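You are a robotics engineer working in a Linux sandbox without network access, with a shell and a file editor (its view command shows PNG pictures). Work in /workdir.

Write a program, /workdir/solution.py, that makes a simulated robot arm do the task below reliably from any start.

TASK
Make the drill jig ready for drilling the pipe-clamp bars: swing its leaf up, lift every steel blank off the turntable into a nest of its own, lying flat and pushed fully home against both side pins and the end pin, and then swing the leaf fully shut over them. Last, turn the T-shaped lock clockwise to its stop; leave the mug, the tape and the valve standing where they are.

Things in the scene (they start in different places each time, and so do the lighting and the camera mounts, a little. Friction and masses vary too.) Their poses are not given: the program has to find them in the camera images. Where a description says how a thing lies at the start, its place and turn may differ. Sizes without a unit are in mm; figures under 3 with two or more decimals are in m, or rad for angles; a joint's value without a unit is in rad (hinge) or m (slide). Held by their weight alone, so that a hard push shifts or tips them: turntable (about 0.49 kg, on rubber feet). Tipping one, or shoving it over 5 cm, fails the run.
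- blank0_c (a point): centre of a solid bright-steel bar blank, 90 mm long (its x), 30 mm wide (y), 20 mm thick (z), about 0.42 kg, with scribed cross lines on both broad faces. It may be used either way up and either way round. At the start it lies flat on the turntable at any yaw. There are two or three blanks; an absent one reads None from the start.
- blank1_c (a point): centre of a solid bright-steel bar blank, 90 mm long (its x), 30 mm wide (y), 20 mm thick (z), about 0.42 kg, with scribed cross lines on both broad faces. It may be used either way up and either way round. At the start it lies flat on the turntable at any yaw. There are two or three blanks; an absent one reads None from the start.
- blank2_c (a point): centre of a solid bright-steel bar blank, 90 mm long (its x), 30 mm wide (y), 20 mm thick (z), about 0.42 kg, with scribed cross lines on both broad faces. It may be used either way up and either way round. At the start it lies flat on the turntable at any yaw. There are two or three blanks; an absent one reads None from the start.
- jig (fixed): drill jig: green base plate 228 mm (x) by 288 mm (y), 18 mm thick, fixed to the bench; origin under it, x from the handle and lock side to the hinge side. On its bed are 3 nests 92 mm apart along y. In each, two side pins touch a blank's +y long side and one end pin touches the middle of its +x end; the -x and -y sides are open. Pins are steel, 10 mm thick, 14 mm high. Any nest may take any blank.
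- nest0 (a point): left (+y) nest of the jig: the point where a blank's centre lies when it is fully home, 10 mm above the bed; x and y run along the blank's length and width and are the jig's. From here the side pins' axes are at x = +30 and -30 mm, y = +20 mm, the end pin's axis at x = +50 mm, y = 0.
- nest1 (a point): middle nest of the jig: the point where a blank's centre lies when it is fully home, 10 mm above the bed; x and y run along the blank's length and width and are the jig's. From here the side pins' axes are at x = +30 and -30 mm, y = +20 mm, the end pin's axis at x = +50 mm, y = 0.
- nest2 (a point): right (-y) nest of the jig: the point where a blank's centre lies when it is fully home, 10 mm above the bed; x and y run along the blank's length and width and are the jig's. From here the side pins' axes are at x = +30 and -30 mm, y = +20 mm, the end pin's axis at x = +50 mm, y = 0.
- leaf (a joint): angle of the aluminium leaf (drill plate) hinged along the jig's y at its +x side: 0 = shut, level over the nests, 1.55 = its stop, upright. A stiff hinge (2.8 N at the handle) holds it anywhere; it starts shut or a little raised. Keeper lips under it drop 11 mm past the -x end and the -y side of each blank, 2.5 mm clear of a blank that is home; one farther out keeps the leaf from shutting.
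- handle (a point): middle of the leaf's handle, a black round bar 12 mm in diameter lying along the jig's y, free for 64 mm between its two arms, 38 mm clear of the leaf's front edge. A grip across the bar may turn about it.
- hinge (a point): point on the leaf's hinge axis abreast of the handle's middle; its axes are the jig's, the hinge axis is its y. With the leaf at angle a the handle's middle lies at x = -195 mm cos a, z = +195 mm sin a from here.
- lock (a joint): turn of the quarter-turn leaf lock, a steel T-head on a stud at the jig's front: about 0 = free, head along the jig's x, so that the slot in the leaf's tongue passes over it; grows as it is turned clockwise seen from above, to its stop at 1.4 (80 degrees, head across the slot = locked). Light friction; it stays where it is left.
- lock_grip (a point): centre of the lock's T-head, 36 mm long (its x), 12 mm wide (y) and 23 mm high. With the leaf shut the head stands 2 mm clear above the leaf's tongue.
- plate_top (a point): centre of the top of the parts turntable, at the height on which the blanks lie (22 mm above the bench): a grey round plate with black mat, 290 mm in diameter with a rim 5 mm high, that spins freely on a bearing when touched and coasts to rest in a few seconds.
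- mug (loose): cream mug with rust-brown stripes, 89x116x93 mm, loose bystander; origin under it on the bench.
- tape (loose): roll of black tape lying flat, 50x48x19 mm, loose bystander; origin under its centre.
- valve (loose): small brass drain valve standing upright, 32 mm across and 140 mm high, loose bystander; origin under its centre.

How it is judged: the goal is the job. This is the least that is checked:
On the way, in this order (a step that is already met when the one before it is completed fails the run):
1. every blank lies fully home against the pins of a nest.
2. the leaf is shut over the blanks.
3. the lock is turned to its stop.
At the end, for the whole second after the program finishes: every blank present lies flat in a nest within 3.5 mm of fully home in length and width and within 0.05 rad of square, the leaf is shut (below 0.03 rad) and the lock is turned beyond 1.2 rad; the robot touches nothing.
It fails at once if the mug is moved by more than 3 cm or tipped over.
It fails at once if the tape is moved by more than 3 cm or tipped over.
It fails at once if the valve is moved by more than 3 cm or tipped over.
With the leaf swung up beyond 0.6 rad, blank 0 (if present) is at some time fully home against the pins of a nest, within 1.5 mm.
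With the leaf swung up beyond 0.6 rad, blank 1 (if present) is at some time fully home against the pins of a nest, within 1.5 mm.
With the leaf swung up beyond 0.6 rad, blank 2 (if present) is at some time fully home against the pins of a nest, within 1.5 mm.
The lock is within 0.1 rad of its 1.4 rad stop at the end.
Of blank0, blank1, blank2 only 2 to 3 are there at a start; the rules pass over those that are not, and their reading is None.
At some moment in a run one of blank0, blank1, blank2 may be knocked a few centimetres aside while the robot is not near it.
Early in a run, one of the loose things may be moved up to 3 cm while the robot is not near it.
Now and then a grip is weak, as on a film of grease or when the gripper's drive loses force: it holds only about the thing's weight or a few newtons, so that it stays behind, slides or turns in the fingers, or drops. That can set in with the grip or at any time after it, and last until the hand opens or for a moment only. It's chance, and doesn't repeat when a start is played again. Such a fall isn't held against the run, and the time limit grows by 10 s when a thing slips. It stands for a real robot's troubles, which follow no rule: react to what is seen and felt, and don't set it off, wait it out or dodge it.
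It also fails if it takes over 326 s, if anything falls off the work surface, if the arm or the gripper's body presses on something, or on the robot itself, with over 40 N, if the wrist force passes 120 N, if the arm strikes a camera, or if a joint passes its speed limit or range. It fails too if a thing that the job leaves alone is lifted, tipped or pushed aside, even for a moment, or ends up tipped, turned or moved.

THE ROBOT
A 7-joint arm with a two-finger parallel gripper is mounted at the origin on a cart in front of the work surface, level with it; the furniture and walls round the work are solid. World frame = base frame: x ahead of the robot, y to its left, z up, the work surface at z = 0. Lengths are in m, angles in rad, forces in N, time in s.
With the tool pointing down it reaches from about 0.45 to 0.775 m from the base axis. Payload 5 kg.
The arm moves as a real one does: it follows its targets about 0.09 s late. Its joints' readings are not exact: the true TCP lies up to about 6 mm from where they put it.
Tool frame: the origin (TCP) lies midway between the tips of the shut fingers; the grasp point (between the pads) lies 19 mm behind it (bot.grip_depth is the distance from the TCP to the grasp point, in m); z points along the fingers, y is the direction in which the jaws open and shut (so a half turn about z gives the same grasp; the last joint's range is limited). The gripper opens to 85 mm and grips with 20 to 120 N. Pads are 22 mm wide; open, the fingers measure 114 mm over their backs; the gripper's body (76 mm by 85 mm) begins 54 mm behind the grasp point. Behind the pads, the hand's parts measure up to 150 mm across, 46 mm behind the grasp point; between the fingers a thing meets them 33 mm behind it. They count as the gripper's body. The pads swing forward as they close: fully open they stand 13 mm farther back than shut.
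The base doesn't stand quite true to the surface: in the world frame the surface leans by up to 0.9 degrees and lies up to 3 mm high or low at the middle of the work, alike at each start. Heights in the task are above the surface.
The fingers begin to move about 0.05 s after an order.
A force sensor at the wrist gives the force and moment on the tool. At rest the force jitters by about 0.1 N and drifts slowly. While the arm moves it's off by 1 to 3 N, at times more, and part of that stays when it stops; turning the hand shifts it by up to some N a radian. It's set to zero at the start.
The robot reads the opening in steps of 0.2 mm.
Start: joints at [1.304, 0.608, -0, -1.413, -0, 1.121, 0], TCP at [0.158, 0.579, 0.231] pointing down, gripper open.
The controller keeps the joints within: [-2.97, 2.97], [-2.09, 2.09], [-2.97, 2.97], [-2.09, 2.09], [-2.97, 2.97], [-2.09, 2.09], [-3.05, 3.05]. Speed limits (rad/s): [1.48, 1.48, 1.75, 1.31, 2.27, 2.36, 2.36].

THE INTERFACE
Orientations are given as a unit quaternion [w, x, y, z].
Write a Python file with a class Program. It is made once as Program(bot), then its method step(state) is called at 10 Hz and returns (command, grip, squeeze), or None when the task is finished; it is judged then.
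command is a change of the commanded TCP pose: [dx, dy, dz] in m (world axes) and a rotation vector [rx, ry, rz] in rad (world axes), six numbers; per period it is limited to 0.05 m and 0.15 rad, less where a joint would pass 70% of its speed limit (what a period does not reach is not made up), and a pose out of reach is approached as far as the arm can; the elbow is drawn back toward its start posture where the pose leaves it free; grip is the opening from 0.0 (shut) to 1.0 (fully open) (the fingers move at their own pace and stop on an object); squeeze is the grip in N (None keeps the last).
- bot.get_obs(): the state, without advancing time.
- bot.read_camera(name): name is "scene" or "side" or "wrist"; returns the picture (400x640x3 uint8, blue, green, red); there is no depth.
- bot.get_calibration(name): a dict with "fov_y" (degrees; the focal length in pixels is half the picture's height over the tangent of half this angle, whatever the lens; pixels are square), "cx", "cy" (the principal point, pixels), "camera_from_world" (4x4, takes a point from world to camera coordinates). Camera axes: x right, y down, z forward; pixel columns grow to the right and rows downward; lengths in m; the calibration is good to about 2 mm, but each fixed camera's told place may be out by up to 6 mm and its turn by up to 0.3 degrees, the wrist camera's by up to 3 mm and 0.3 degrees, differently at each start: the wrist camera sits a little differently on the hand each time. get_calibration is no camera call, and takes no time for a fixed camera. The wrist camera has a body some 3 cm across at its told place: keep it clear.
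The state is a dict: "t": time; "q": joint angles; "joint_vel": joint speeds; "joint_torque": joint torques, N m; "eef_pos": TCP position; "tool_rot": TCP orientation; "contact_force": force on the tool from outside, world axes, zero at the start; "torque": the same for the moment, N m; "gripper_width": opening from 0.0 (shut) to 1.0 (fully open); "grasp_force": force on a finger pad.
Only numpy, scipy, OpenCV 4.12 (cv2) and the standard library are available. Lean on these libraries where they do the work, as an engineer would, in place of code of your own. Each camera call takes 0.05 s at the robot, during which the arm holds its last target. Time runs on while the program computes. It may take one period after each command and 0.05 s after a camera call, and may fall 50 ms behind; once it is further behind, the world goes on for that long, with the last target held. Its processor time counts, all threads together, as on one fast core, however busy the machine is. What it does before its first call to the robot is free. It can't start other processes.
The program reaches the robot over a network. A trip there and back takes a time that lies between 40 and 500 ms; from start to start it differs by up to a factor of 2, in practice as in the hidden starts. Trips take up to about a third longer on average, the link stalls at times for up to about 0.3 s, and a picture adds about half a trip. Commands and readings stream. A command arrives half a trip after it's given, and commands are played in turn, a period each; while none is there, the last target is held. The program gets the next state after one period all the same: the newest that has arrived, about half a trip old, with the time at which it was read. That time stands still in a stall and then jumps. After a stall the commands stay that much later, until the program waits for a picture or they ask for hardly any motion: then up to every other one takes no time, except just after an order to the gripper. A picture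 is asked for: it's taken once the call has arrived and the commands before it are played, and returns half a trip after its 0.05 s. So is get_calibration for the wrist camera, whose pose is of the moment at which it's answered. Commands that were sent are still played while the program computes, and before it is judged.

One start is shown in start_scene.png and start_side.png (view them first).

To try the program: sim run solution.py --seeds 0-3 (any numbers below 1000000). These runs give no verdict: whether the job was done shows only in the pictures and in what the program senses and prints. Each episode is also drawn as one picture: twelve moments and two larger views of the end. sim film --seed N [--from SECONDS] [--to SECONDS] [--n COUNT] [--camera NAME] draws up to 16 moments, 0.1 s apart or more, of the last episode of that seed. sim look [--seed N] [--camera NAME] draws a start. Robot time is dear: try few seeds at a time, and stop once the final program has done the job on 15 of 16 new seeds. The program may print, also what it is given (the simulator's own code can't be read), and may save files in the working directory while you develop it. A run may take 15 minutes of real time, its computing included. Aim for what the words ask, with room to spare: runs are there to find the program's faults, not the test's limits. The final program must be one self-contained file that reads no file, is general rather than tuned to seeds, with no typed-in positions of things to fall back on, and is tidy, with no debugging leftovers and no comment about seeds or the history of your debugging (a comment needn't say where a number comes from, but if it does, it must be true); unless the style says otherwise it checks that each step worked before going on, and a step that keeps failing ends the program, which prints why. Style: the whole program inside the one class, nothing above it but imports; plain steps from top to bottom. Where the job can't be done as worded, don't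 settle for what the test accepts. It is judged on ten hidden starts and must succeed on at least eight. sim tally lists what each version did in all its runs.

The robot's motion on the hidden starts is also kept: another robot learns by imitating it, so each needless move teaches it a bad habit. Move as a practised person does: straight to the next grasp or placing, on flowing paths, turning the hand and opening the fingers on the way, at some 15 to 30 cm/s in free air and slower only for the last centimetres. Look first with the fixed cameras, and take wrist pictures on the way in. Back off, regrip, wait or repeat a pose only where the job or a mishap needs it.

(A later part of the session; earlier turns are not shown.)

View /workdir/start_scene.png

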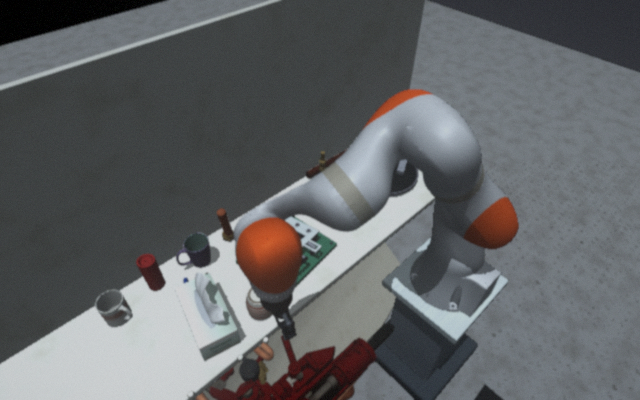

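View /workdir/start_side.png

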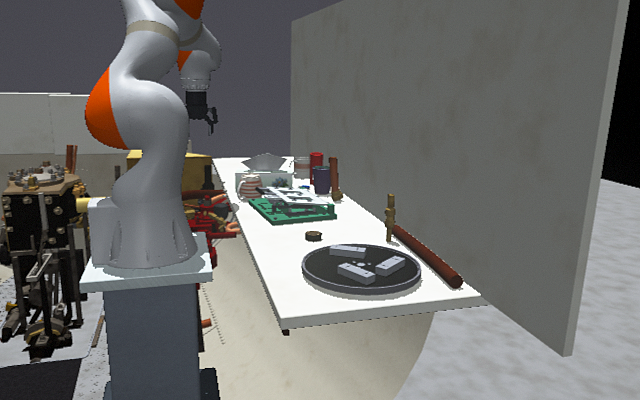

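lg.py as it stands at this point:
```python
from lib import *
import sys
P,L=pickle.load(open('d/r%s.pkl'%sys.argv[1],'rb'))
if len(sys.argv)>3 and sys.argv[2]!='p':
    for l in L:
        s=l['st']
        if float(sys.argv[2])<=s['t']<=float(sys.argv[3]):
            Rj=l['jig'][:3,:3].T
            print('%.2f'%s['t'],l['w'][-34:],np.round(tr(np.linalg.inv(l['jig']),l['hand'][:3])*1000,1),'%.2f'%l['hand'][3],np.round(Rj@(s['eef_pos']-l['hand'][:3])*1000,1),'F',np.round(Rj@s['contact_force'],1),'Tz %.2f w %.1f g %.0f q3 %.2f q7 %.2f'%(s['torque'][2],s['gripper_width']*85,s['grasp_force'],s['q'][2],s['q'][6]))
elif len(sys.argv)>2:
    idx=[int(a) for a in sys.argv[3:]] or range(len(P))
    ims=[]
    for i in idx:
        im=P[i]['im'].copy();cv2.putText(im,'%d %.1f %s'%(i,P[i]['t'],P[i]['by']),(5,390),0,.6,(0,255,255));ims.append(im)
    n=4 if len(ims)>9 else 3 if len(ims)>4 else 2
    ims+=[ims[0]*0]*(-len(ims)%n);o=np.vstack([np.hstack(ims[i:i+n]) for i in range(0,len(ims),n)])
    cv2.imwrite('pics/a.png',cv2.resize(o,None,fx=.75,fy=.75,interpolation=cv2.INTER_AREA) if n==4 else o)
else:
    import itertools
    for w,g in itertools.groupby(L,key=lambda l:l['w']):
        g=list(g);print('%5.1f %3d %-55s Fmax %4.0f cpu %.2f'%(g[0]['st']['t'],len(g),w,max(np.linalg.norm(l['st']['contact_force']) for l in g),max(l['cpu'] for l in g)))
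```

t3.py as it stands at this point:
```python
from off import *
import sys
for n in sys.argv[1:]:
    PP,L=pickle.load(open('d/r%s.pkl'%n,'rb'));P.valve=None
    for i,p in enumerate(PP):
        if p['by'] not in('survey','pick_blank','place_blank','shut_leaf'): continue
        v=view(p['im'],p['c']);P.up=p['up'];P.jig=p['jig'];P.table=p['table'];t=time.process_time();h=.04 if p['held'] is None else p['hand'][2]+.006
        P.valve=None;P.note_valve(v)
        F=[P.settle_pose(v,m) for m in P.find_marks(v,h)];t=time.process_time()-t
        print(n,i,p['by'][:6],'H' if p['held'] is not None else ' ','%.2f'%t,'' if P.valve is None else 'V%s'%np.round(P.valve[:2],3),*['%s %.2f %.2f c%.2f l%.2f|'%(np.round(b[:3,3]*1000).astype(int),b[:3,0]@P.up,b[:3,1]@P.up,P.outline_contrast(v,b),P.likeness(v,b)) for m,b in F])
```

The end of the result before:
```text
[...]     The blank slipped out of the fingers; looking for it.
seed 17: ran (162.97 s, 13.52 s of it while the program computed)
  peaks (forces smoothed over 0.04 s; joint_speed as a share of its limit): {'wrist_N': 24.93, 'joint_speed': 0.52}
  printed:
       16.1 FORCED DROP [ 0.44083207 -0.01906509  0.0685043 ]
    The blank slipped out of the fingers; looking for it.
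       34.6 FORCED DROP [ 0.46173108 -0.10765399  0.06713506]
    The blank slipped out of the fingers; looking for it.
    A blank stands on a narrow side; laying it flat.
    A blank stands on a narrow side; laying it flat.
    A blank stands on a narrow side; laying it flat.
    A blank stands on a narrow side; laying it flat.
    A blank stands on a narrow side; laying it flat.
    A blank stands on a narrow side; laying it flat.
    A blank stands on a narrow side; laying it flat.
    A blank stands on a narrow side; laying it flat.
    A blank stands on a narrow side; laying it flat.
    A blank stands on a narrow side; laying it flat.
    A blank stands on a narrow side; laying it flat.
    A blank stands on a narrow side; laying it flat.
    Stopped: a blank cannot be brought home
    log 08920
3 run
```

```bash
cd /workdir && python3 lg.py 30368 | sed -n 24,80p; python3 lg.py 30368 p; cp pics/a.png pics/b.png;  python3 lg.py 08920 | sed -n 32,62p; python3 lg.py 08920 p 12 13 14 15 16 17; sim film --seed 16 --from 50 --to 52.8 --n 8; sim film --seed 17 --from 42 --to 50 --n 16
```

View /workdir/pics/b.png

View /workdir/pics/a.png

```text
 24.7   1 load_blanks/place_blank/look/hold                       Fmax    4 cpu 0.00
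 24.8  11 load_blanks/place_blank/seat/follow                     Fmax    4 cpu 0.03
 26.1   2 load_blanks/place_blank/seat                            Fmax   10 cpu 0.00
 26.3   1 load_blanks/place_blank/seat/hold                       Fmax   13 cpu 0.00
 26.4   3 load_blanks/place_blank/release/hold                    Fmax   11 cpu 0.00
 26.7  10 load_blanks/place_blank/follow                          Fmax    4 cpu 0.00
 27.7   1 load_blanks/place_blank/look/hold                       Fmax    1 cpu 0.00
 27.8  29 load_blanks/pick_blank/travel/follow                    Fmax    3 cpu 0.11
 31.1   1 load_blanks/pick_blank/look/hold                        Fmax    1 cpu 0.00
 31.2   8 load_blanks/pick_blank/draw_clear/descend/follow        Fmax    3 cpu 0.35
 32.5  34 load_blanks/pick_blank/draw_clear                       Fmax    1 cpu 0.00
 36.0  29 load_blanks/pick_blank/draw_clear/follow                Fmax   22 cpu 0.00
 38.9   9 load_blanks/pick_blank/travel/follow                    Fmax   15 cpu 0.03
 39.8   1 load_blanks/pick_blank/look/hold                        Fmax    1 cpu 0.00
 39.9   8 load_blanks/pick_blank/descend/follow                   Fmax    3 cpu 0.04
 41.0   4 load_blanks/pick_blank/grip/hold                        Fmax   12 cpu 0.00
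 41.4  30 load_blanks/place_blank/travel/follow                   Fmax   11 cpu 0.04
 44.4   1 load_blanks/place_blank/look/hold                       Fmax    5 cpu 0.00
 44.5  22 load_blanks/place_blank/set_down/follow                 Fmax    4 cpu 0.04
 46.9   2 load_blanks/place_blank/release/hold                    Fmax    4 cpu 0.00
 47.1  10 load_blanks/place_blank/follow                          Fmax    2 cpu 0.00
 48.1   1 load_blanks/place_blank/look/hold                       Fmax    1 cpu 0.00
 48.2  50 load_blanks/pick_blank/travel/follow                    Fmax    2 cpu 0.10
 53.5   1 load_blanks/pick_blank/look/hold                        Fmax    1 cpu 0.00
 53.6   8 load_blanks/pick_blank/descend/follow                   Fmax    3 cpu 0.04
 54.6   4 load_blanks/pick_blank/grip/hold                        Fmax    9 cpu 0.00
 55.0  51 load_blanks/place_blank/travel/follow                   Fmax    7 cpu 0.04
 60.1   1 load_blanks/place_blank/look/hold                       Fmax    5 cpu 0.00
 60.2  11 load_blanks/place_blank/seat/follow                     Fmax    4 cpu 0.03
 61.6   5 load_blanks/place_blank/seat                            Fmax    9 cpu 0.00
 62.1   1 load_blanks/place_blank/seat/hold                       Fmax   11 cpu 0.00
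 62.2   3 load_blanks/place_blank/release/hold                    Fmax    5 cpu 0.00
 62.5  10 load_blanks/place_blank/follow                          Fmax    2 cpu 0.00
 63.5   1 load_blanks/place_blank/look/hold                       Fmax    1 cpu 0.00
 63.6  40 shut_leaf/travel/follow                                 Fmax    3 cpu 0.08
 67.9   1 shut_leaf/look/hold                                     Fmax    1 cpu 0.00
 68.0  20 load_blanks/pick_blank/travel/follow                    Fmax    4 cpu 0.15
 70.3   1 load_blanks/pick_blank/look/hold                        Fmax    1 cpu 0.00
 70.4   8 load_blanks/pick_blank/descend/follow                   Fmax    3 cpu 0.13
 71.6   4 load_blanks/pick_blank/grip/hold                        Fmax    7 cpu 0.00
 72.0  51 load_blanks/place_blank/travel/follow                   Fmax   12 cpu 0.04
 77.1   1 load_blanks/place_blank/look/hold                       Fmax    4 cpu 0.00
 77.2  11 load_blanks/place_blank/seat/follow                     Fmax    5 cpu 0.04
 78.7   5 load_blanks/place_blank/seat                            Fmax   10 cpu 0.00
 79.2   1 load_blanks/place_blank/seat/hold                       Fmax   11 cpu 0.00
 79.2   2 load_blanks/place_blank/release/hold                    Fmax    5 cpu 0.00
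 79.5  10 load_blanks/place_blank/follow                          Fmax    5 cpu 0.00
 80.5   1 load_blanks/place_blank/look/hold                       Fmax    1 cpu 0.00
 80.5  40 shut_leaf/travel/follow                                 Fmax    3 cpu 0.08
 84.9   1 shut_leaf/look/hold                                     Fmax    1 cpu 0.00
 85.0   7 shut_leaf/swing_leaf/descend/follow                     Fmax    2 cpu 0.09
 86.0   4 shut_leaf/swing_leaf/grip/hold                          Fmax    4 cpu 0.00
 86.4  33 shut_leaf/swing_leaf                                    Fmax    7 cpu 0.00
 89.7   3 shut_leaf/swing_leaf/release/hold                       Fmax   68 cpu 0.00
 90.0  19 shut_leaf/travel/follow                                 Fmax    2 cpu 0.00
 91.9   1 shut_leaf/look/hold                                     Fmax    2 cpu 0.00
 92.0   8 turn_lock/descend/follow                                Fmax    4 cpu 0.09
 31.4   1 load_blanks/pick_blank/look/hold                        Fmax    1 cpu 0.00
 31.5   8 load_blanks/pick_blank/descend/follow                   Fmax    3 cpu 0.02
 32.7   4 load_blanks/pick_blank/grip/hold                        Fmax    9 cpu 0.00
 33.1  20 load_blanks/place_blank/travel/follow                   Fmax    7 cpu 0.04
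 35.1   4 load_blanks/place_blank/release/hold                    Fmax    3 cpu 0.00
 35.5  11 load_blanks/place_blank/survey/travel/follow            Fmax    3 cpu 0.04
 36.6   1 load_blanks/place_blank/survey/look/hold                Fmax    1 cpu 0.00
 36.7  12 load_blanks/lay_flat/travel/follow                      Fmax    5 cpu 1.02
 39.1   8 load_blanks/lay_flat/descend/follow                     Fmax    2 cpu 0.00
 39.9   5 load_blanks/lay_flat/grip/hold                          Fmax   10 cpu 0.00
 40.4  32 load_blanks/lay_flat/travel/follow                      Fmax   11 cpu 0.00
 43.6  18 load_blanks/lay_flat/roll_to                            Fmax    5 cpu 0.00
 45.4   3 load_blanks/lay_flat/release/hold                       Fmax    5 cpu 0.00
 45.7   9 load_blanks/lay_flat/follow                             Fmax    1 cpu 0.00
 46.6  18 load_blanks/lay_flat/roll_to                            Fmax    3 cpu 0.00
 48.4  10 load_blanks/lay_flat/survey/travel/follow               Fmax    2 cpu 0.00
 49.4   1 load_blanks/lay_flat/survey/look/hold                   Fmax    2 cpu 0.00
 49.5  11 load_blanks/lay_flat/travel/follow                      Fmax    4 cpu 1.02
 52.1   8 load_blanks/lay_flat/descend/follow                     Fmax    2 cpu 0.00
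 52.9   5 load_blanks/lay_flat/grip/hold                          Fmax    7 cpu 0.00
 53.4   4 load_blanks/lay_flat/travel/follow                      Fmax    7 cpu 0.00
 53.8   3 load_blanks/lay_flat/release/hold                       Fmax    3 cpu 0.00
 54.1   9 load_blanks/lay_flat/follow                             Fmax    1 cpu 0.00
 55.0  18 load_blanks/lay_flat/roll_to                            Fmax    1 cpu 0.00
 56.8   8 load_blanks/lay_flat/survey/travel/follow               Fmax    3 cpu 0.00
 57.6   1 load_blanks/lay_flat/survey/look/hold                   Fmax    2 cpu 0.00
 57.7  11 load_blanks/lay_flat/travel/follow                      Fmax    4 cpu 1.02
 60.2   8 load_blanks/lay_flat/descend/follow                     Fmax    2 cpu 0.00
 61.0   5 load_blanks/lay_flat/grip/hold                          Fmax    7 cpu 0.00
 61.5   7 load_blanks/lay_flat/travel/follow                      Fmax    7 cpu 0.00
 62.2  18 load_blanks/lay_flat/roll_to                            Fmax    5 cpu 0.00
picture: /workdir/pics/part_0_16.png
picture: /workdir/pics/part_1_17.png
```

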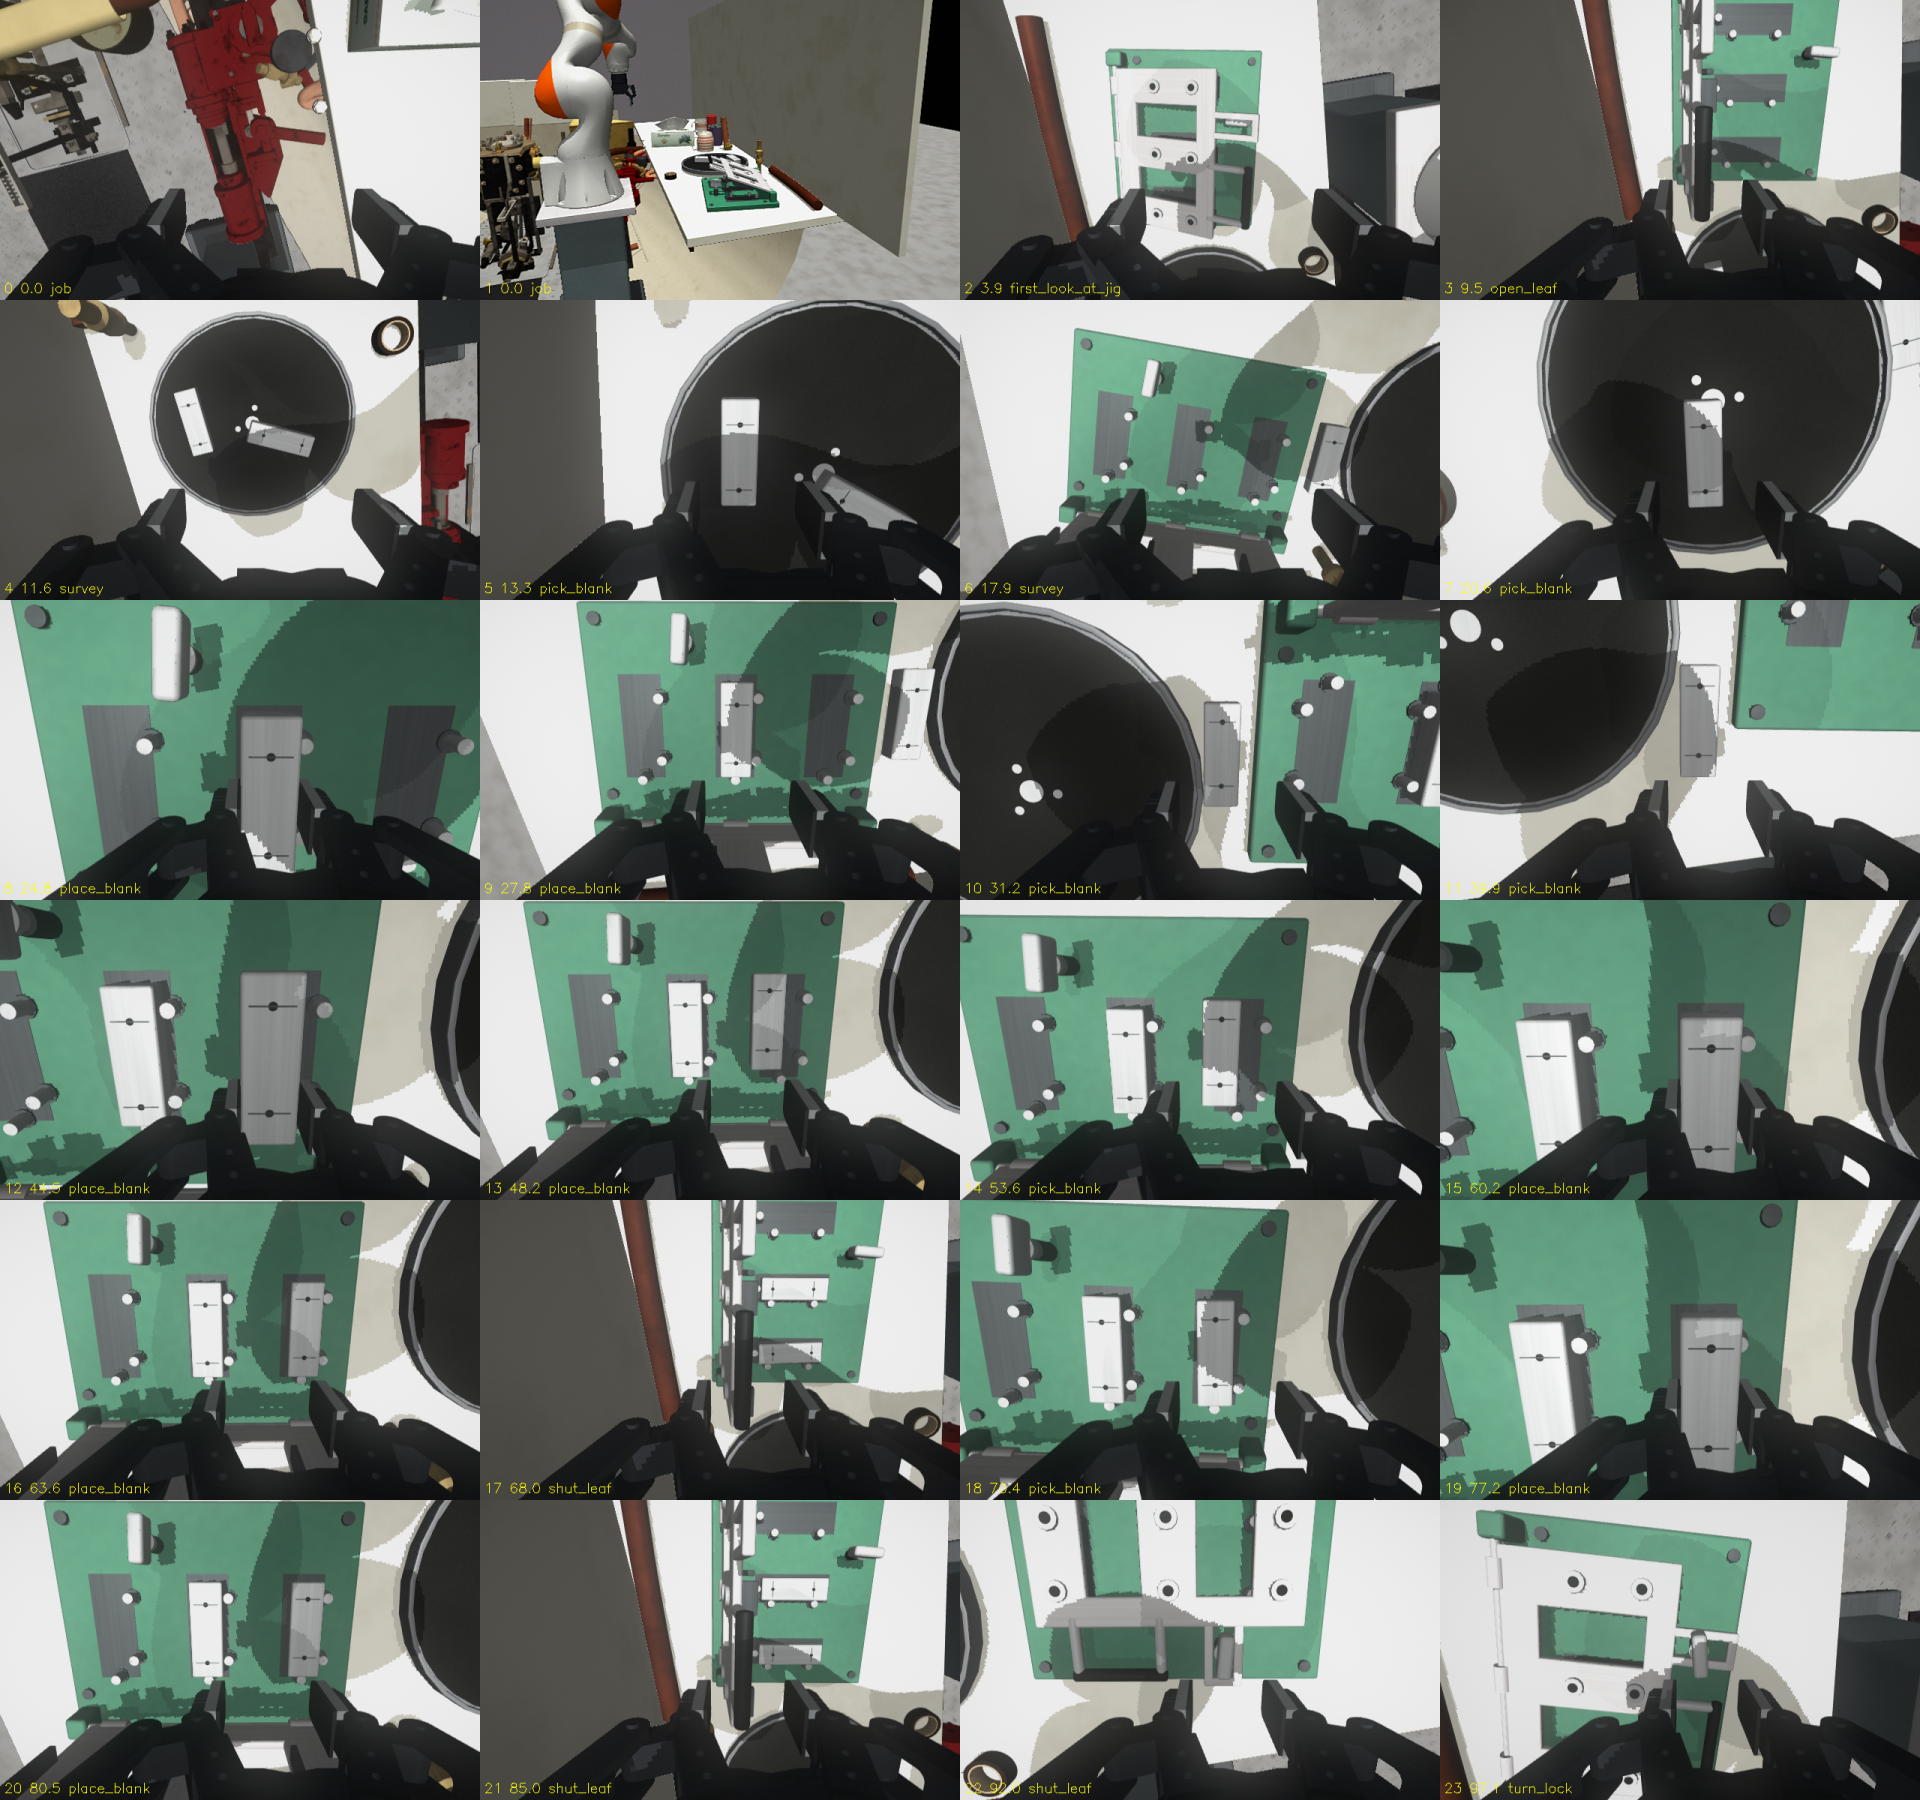

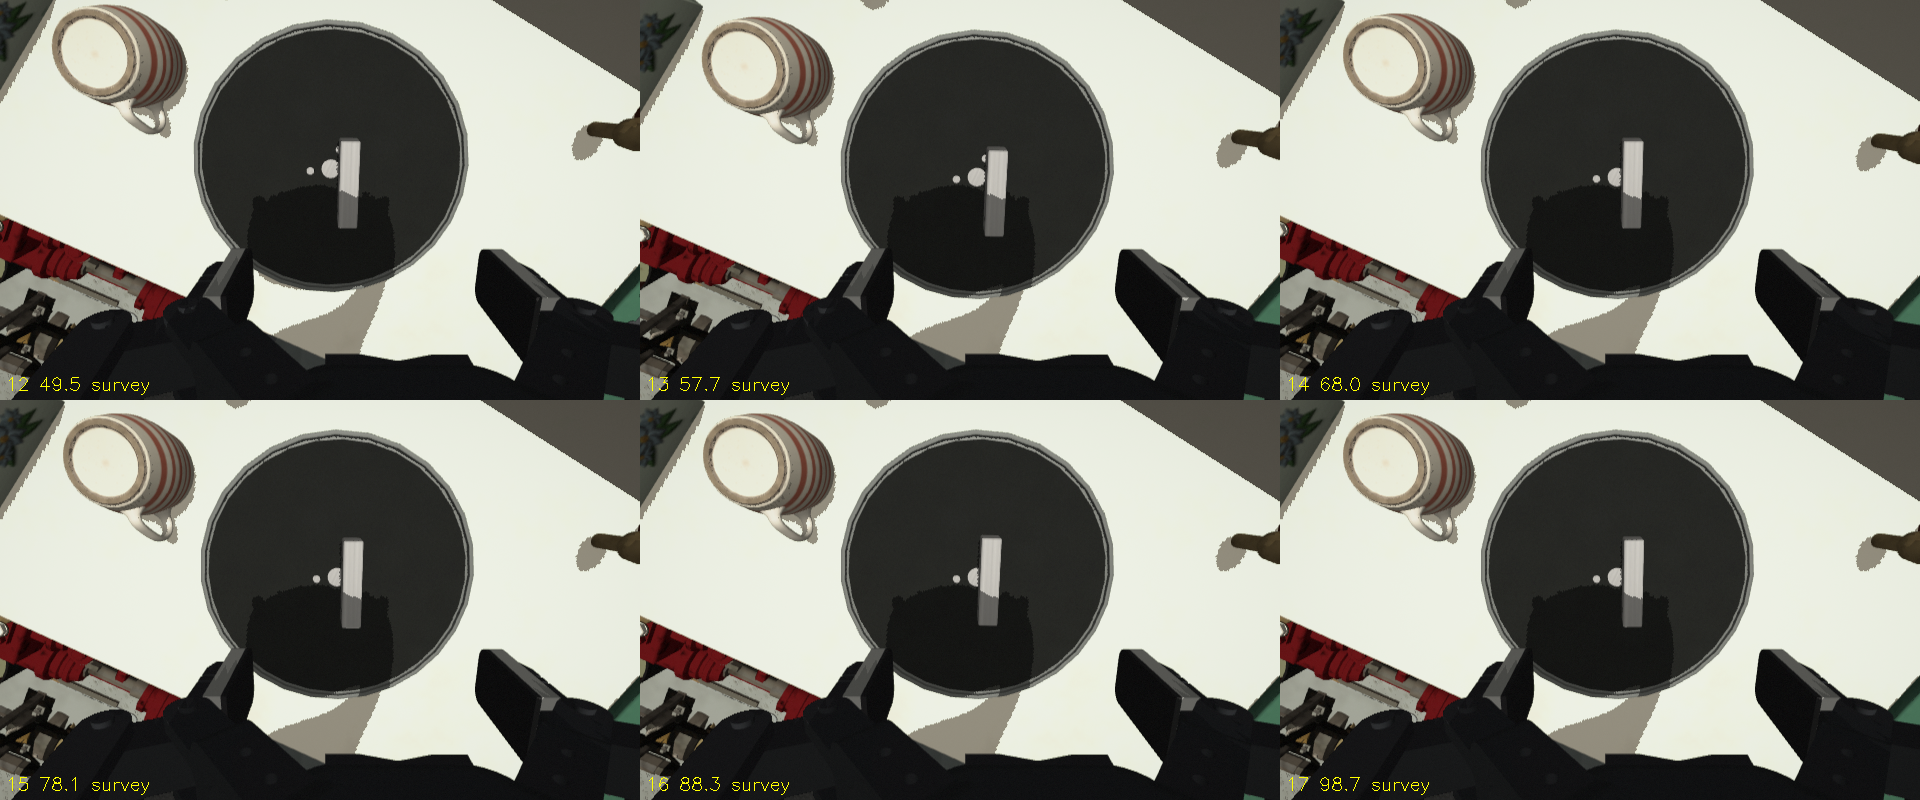

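View /workdir/pics/part_0_16.png

View /workdir/pics/part_1_17.png

```bash
cd /workdir && python3 t3.py 30368 | tail -9; python3 lg.py 08920 44.5 47.2;  python3 lg.py 30368 88.8 90.2
```

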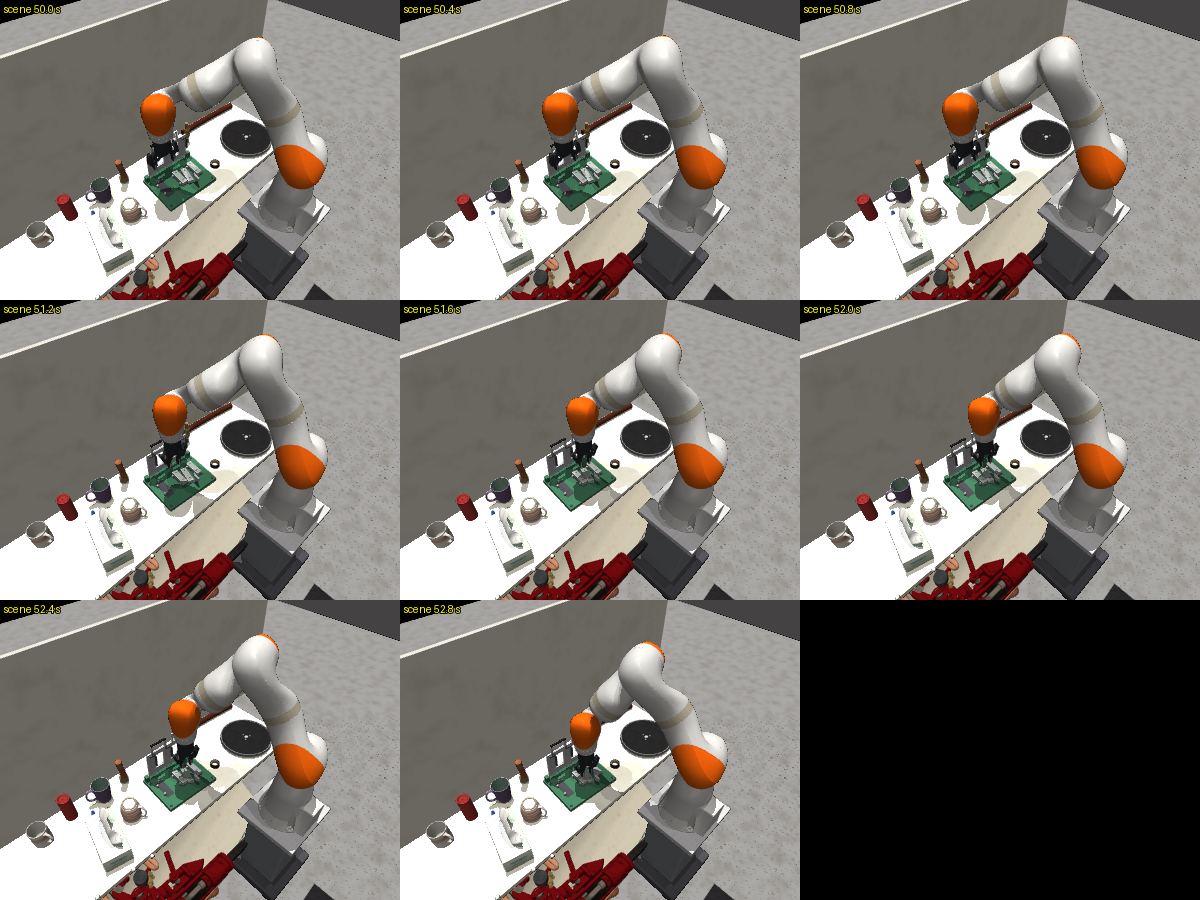

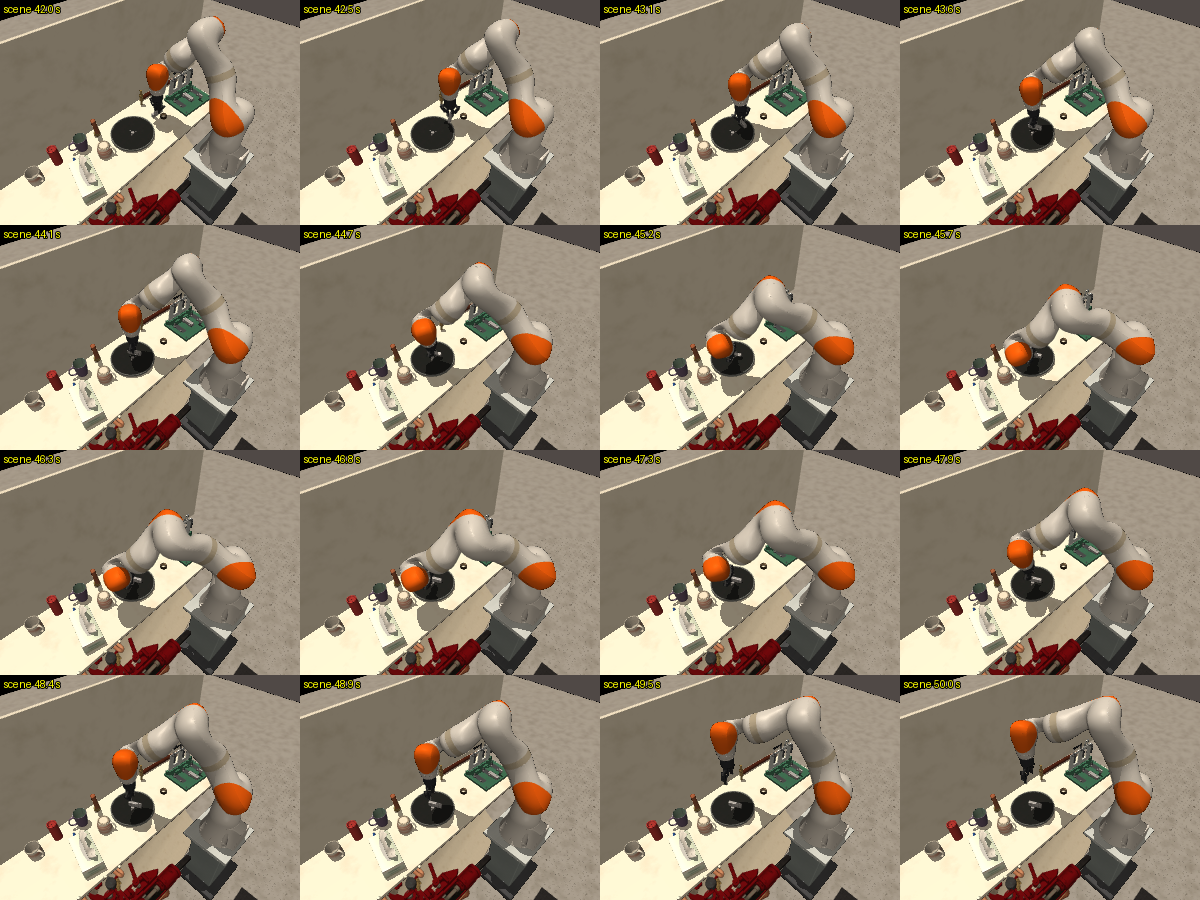

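```text
30368 14 pick_b   0.01  [500 -95  30] 0.00 -0.00 c0.92 l0.92| [ 493 -171   30] 0.00 -0.00 c0.81 l0.78|
30368 15 place_ H 0.10  [505 -86  50] -0.00 0.00 c0.69 l0.97|
30368 16 place_   0.02  [ 493 -173   30] 0.00 -0.00 c0.94 l1.00| [510 -83  31] 0.00 -0.00 c0.81 l0.92|
30368 17 shut_l   0.02  [ 497 -167   31] 0.00 0.00 c0.98 l1.00| [514 -79  31] -0.00 0.00 c0.86 l0.90|
30368 18 pick_b   0.11  [510 -83  31] -0.00 0.00 c0.88 l0.93| [ 493 -172   30] 0.00 0.00 c0.79 l0.82|
30368 19 place_ H 0.21  [506 -82  50] 0.00 -0.00 c0.70 l0.97| [ 493 -174   31] -0.00 -0.00 c0.64 l0.75|
30368 20 place_   0.02  [ 493 -173   30] -0.00 -0.00 c0.96 l1.00| [510 -83  30] 0.00 -0.00 c0.81 l0.88|
30368 21 shut_l   0.03  [ 497 -167   30] 0.00 -0.00 c0.99 l1.00| [514 -77  32] 0.00 -0.00 c0.84 l0.92|
30368 22 shut_l   0.01 
44.51 load_blanks/lay_flat/roll_to [  1.7 512.1  60.7] 0.47 [-0.2 -0.   5.6] F [ 0.1  0.1 -3.2] Tz 0.02 w 18.8 g 39 q3 0.26 q7 0.53
44.61 load_blanks/lay_flat/roll_to [  1.7 512.   58.9] 0.47 [-0.2 -0.   5.6] F [ 0.1  0.8 -4.2] Tz 0.00 w 18.8 g 39 q3 0.21 q7 0.56
44.71 load_blanks/lay_flat/roll_to [  1.7 512.   57.1] 0.47 [-0.2 -0.   5.6] F [ 0.1 -0.1 -4.1] Tz 0.02 w 18.8 g 39 q3 0.17 q7 0.60
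44.81 load_blanks/lay_flat/roll_to [  1.7 512.   55.4] 0.47 [-0.2  0.   5.7] F [ 0.3  0.1 -4.6] Tz 0.01 w 18.8 g 39 q3 0.13 q7 0.64
44.91 load_blanks/lay_flat/roll_to [  1.7 512.   53.6] 0.47 [-0.2  0.   5.7] F [ 0.2 -0.1 -4.2] Tz 0.01 w 18.8 g 39 q3 0.09 q7 0.67
45.00 load_blanks/lay_flat/roll_to [  1.7 512.   51.9] 0.47 [-0.2 -0.   5.6] F [ 1.   0.3 -4.3] Tz -0.00 w 18.8 g 39 q3 0.06 q7 0.70
45.10 load_blanks/lay_flat/roll_to [  1.7 511.9  50.7] 0.47 [-0.2  0.   5.1] F [ 0.2  0.2 -3.7] Tz -0.01 w 18.8 g 39 q3 0.03 q7 0.73
45.21 load_blanks/lay_flat/roll_to [  1.7 511.9  50.1] 0.47 [-0.2  0.   3.7] F [-0.1 -0.1 -3.9] Tz 0.01 w 18.8 g 39 q3 -0.01 q7 0.76
45.31 load_blanks/lay_flat/roll_to [  1.7 511.9  50. ] 0.47 [-0.2  0.1  2.2] F [ 0.5  0.8 -4.8] Tz -0.00 w 18.8 g 39 q3 -0.04 q7 0.79
45.41 load_blanks/lay_flat/release/hold [  1.7 511.9  50. ] 0.47 [-0.2  0.2  0.9] F [-0.2  0.3 -5. ] Tz 0.03 w 18.8 g 39 q3 -0.06 q7 0.80
45.51 load_blanks/lay_flat/release/hold [  1.7 511.9  50. ] 0.47 [-0.2  0.2  0. ] F [ 0.4  0.4 -4.7] Tz -0.00 w 18.8 g 39 q3 -0.08 q7 0.81
45.61 load_blanks/lay_flat/release/hold [  1.7 511.9  50. ] 0.47 [-0.2  0.1 -0.2] F [ 0.4  0.3 -4.2] Tz -0.00 w 18.8 g 39 q3 -0.09 q7 0.81
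45.71 load_blanks/lay_flat/follow [  1.2 512.7  51. ] 0.47 [ 0.3 -0.7 -1.1] F [0.4 0.2 0.3] Tz 0.02 w 30.6 g 0 q3 -0.10 q7 0.81
45.81 load_blanks/lay_flat/follow [ -0.3 515.3  54.6] 0.47 [ 1.9 -3.3 -4.6] F [0.8 0.1 0.4] Tz -0.00 w 32.0 g 0 q3 -0.11 q7 0.80
45.91 load_blanks/lay_flat/follow [ -2.9 519.8  60.7] 0.47 [  4.6  -7.9 -10.7] F [0.8 0.1 0.1] Tz 0.00 w 32.0 g 0 q3 -0.12 q7 0.80
46.01 load_blanks/lay_flat/follow [ -6.  525.1  67.9] 0.47 [  7.3 -12.7 -17.1] F [ 1.  -0.4 -0.1] Tz 0.01 w 32.0 g 0 q3 -0.12 q7 0.79
46.11 load_blanks/lay_flat/follow [ -9.1 530.3  75. ] 0.47 [  9.2 -16.  -21.6] F [ 0.8 -0.5 -0.6] Tz -0.00 w 32.0 g 0 q3 -0.13 q7 0.79
46.21 load_blanks/lay_flat/follow [-12.  535.5  82. ] 0.47 [ 10.  -17.2 -23.4] F [ 0.2 -0.4  0.8] Tz -0.01 w 32.0 g 0 q3 -0.13 q7 0.78
46.31 load_blanks/lay_flat/follow [-13.8 538.5  86.1] 0.47 [  8.9 -15.3 -20.7] F [1.  0.1 0.8] Tz 0.00 w 32.0 g 0 q3 -0.14 q7 0.77
46.41 load_blanks/lay_flat/follow [-14.5 539.7  87.7] 0.47 [  6.5 -11.2 -15.2] F [1.1 0.4 0.7] Tz 0.01 w 32.0 g 0 q3 -0.14 q7 0.77
46.51 load_blanks/lay_flat/follow [-14.6 539.9  88.1] 0.47 [ 3.7 -6.3 -8.6] F [0.1 0.5 0.7] Tz 0.02 w 32.0 g 0 q3 -0.14 q7 0.76
46.61 load_blanks/lay_flat/roll_to [-14.6 539.9  88.4] 0.47 [ 1.6 -2.5 -3.9] F [0.3 0.5 1.5] Tz -0.02 w 32.0 g 0 q3 -0.15 q7 0.75
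46.71 load_blanks/lay_flat/roll_to [-14.6 540.   89.9] 0.47 [ 0.5 -0.7 -2.8] F [0.  0.7 0.5] Tz -0.01 w 32.0 g 0 q3 -0.15 q7 0.75
46.81 load_blanks/lay_flat/roll_to [-14.6 540.   92.7] 0.47 [ 0.1 -0.1 -4.8] F [0.5 0.3 0.2] Tz 0.01 w 32.0 g 0 q3 -0.16 q7 0.75
46.91 load_blanks/lay_flat/roll_to [-14.7 540.   96.6] 0.47 [-0.  -0.1 -8.4] F [ 0.1  0.7 -0.7] Tz 0.01 w 32.0 g 0 q3 -0.16 q7 0.74
47.01 load_blanks/lay_flat/roll_to [-14.7 540.1 100.9] 0.47 [ -0.1  -0.1 -11.6] F [-0.2  0.3 -1. ] Tz -0.02 w 32.0 g 0 q3 -0.16 q7 0.73
47.11 load_blanks/lay_flat/roll_to [-14.7 540.2 105.2] 0.47 [ -0.1  -0.1 -13.6] F [ 0.6  0.6 -0.9] Tz 0.02 w 32.0 g 0 q3 -0.16 q7 0.71
47.12 load_blanks/lay_flat/roll_to [-14.7 540.2 109.5] 0.47 [ -0.1  -0.1 -17.4] F [ 0.2  1.  -0.8] Tz 0.00 w 32.0 g 0 q3 -0.16 q7 0.71
47.12 load_blanks/lay_flat/roll_to [-14.7 540.3 113.8] 0.47 [ -0.1  -0.2 -21.7] F [ 0.2  1.  -0.8] Tz 0.00 w 32.0 g 0 q3 -0.16 q7 0.71
88.88 shut_leaf/swing_leaf [-99.8  44.9  31.9] -1.76 [ 0.2 -0.1  2.4] F [ 0.7 -3.1  2.6] Tz 0.03 w 11.0 g 26 q3 -0.09 q7 1.38
88.97 shut_leaf/swing_leaf [-99.8  44.9  30.9] -1.76 [ 0.2 -0.1  2.5] F [ 0.3 -2.7  3.1] Tz 0.05 w 11.0 g 26 q3 -0.08 q7 1.38
89.08 shut_leaf/swing_leaf [-99.8  44.9  29.9] -1.76 [ 0.2 -0.1  2.4] F [-0.2 -2.5  2.3] Tz 0.03 w 11.0 g 26 q3 -0.08 q7 1.38
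89.18 shut_leaf/swing_leaf [-99.8  44.8  28.9] -1.76 [ 0.2 -0.1  2.8] F [-0.3 -2.6  2.7] Tz 0.04 w 11.0 g 26 q3 -0.08 q7 1.38
89.28 shut_leaf/swing_leaf [-99.8  44.8  28. ] -1.76 [ 0.1 -0.   2.8] F [-0.3 -2.2  2.8] Tz 0.06 w 11.0 g 26 q3 -0.08 q7 1.38
89.38 shut_leaf/swing_leaf [-99.8  44.8  27. ] -1.76 [ 0.1 -0.   2.8] F [-0.6 -2.5  2.6] Tz 0.05 w 11.0 g 26 q3 -0.07 q7 1.39
89.48 shut_leaf/swing_leaf [-99.8  44.8  26. ] -1.76 [ 0.1 -0.   2.8] F [-0.7 -2.2  3. ] Tz 0.03 w 11.0 g 26 q3 -0.07 q7 1.39
89.58 shut_leaf/swing_leaf [-99.8  44.8  25. ] -1.76 [ 0.1 -0.   2.8] F [-1.  -1.7  2.7] Tz 0.03 w 11.0 g 26 q3 -0.07 q7 1.39
89.68 shut_leaf/swing_leaf/release/hold [-99.8  44.8  25. ] -1.76 [ 0.1 -0.   2. ] F [-5.7 -1.9 32. ] Tz 0.06 w 11.0 g 29 q3 -0.07 q7 1.39
89.78 shut_leaf/swing_leaf/release/hold [-99.8  44.8  25. ] -1.76 [ 0.1 -0.   1.4] F [-12.8  -1.1  66.6] Tz 0.06 w 11.0 g 33 q3 -0.07 q7 1.39
89.88 shut_leaf/swing_leaf/release/hold [-99.8  44.8  25. ] -1.76 [ 0.1 -0.   0.6] F [-1.  -0.4  0.9] Tz -0.02 w 14.7 g 0 q3 -0.06 q7 1.40
89.98 shut_leaf/travel/follow [-99.8  44.8  28.7] -1.76 [ 0.  -0.  -3.6] F [-0.3 -0.6 -0.1] Tz -0.01 w 30.6 g 0 q3 -0.06 q7 1.40
90.08 shut_leaf/travel/follow [-99.7  44.8  42. ] -1.76 [ -0.1  -0.  -17. ] F [-0.5 -0.7  0.3] Tz -0.03 w 38.0 g 0 q3 -0.06 q7 1.40
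90.17 shut_leaf/travel/follow [-99.4  44.3  64.9] -1.75 [ -0.4   0.5 -39.1] F [-0.1 -0.5 -0.3] Tz -0.04 w 38.0 g 0 q3 -0.06 q7 1.40
```

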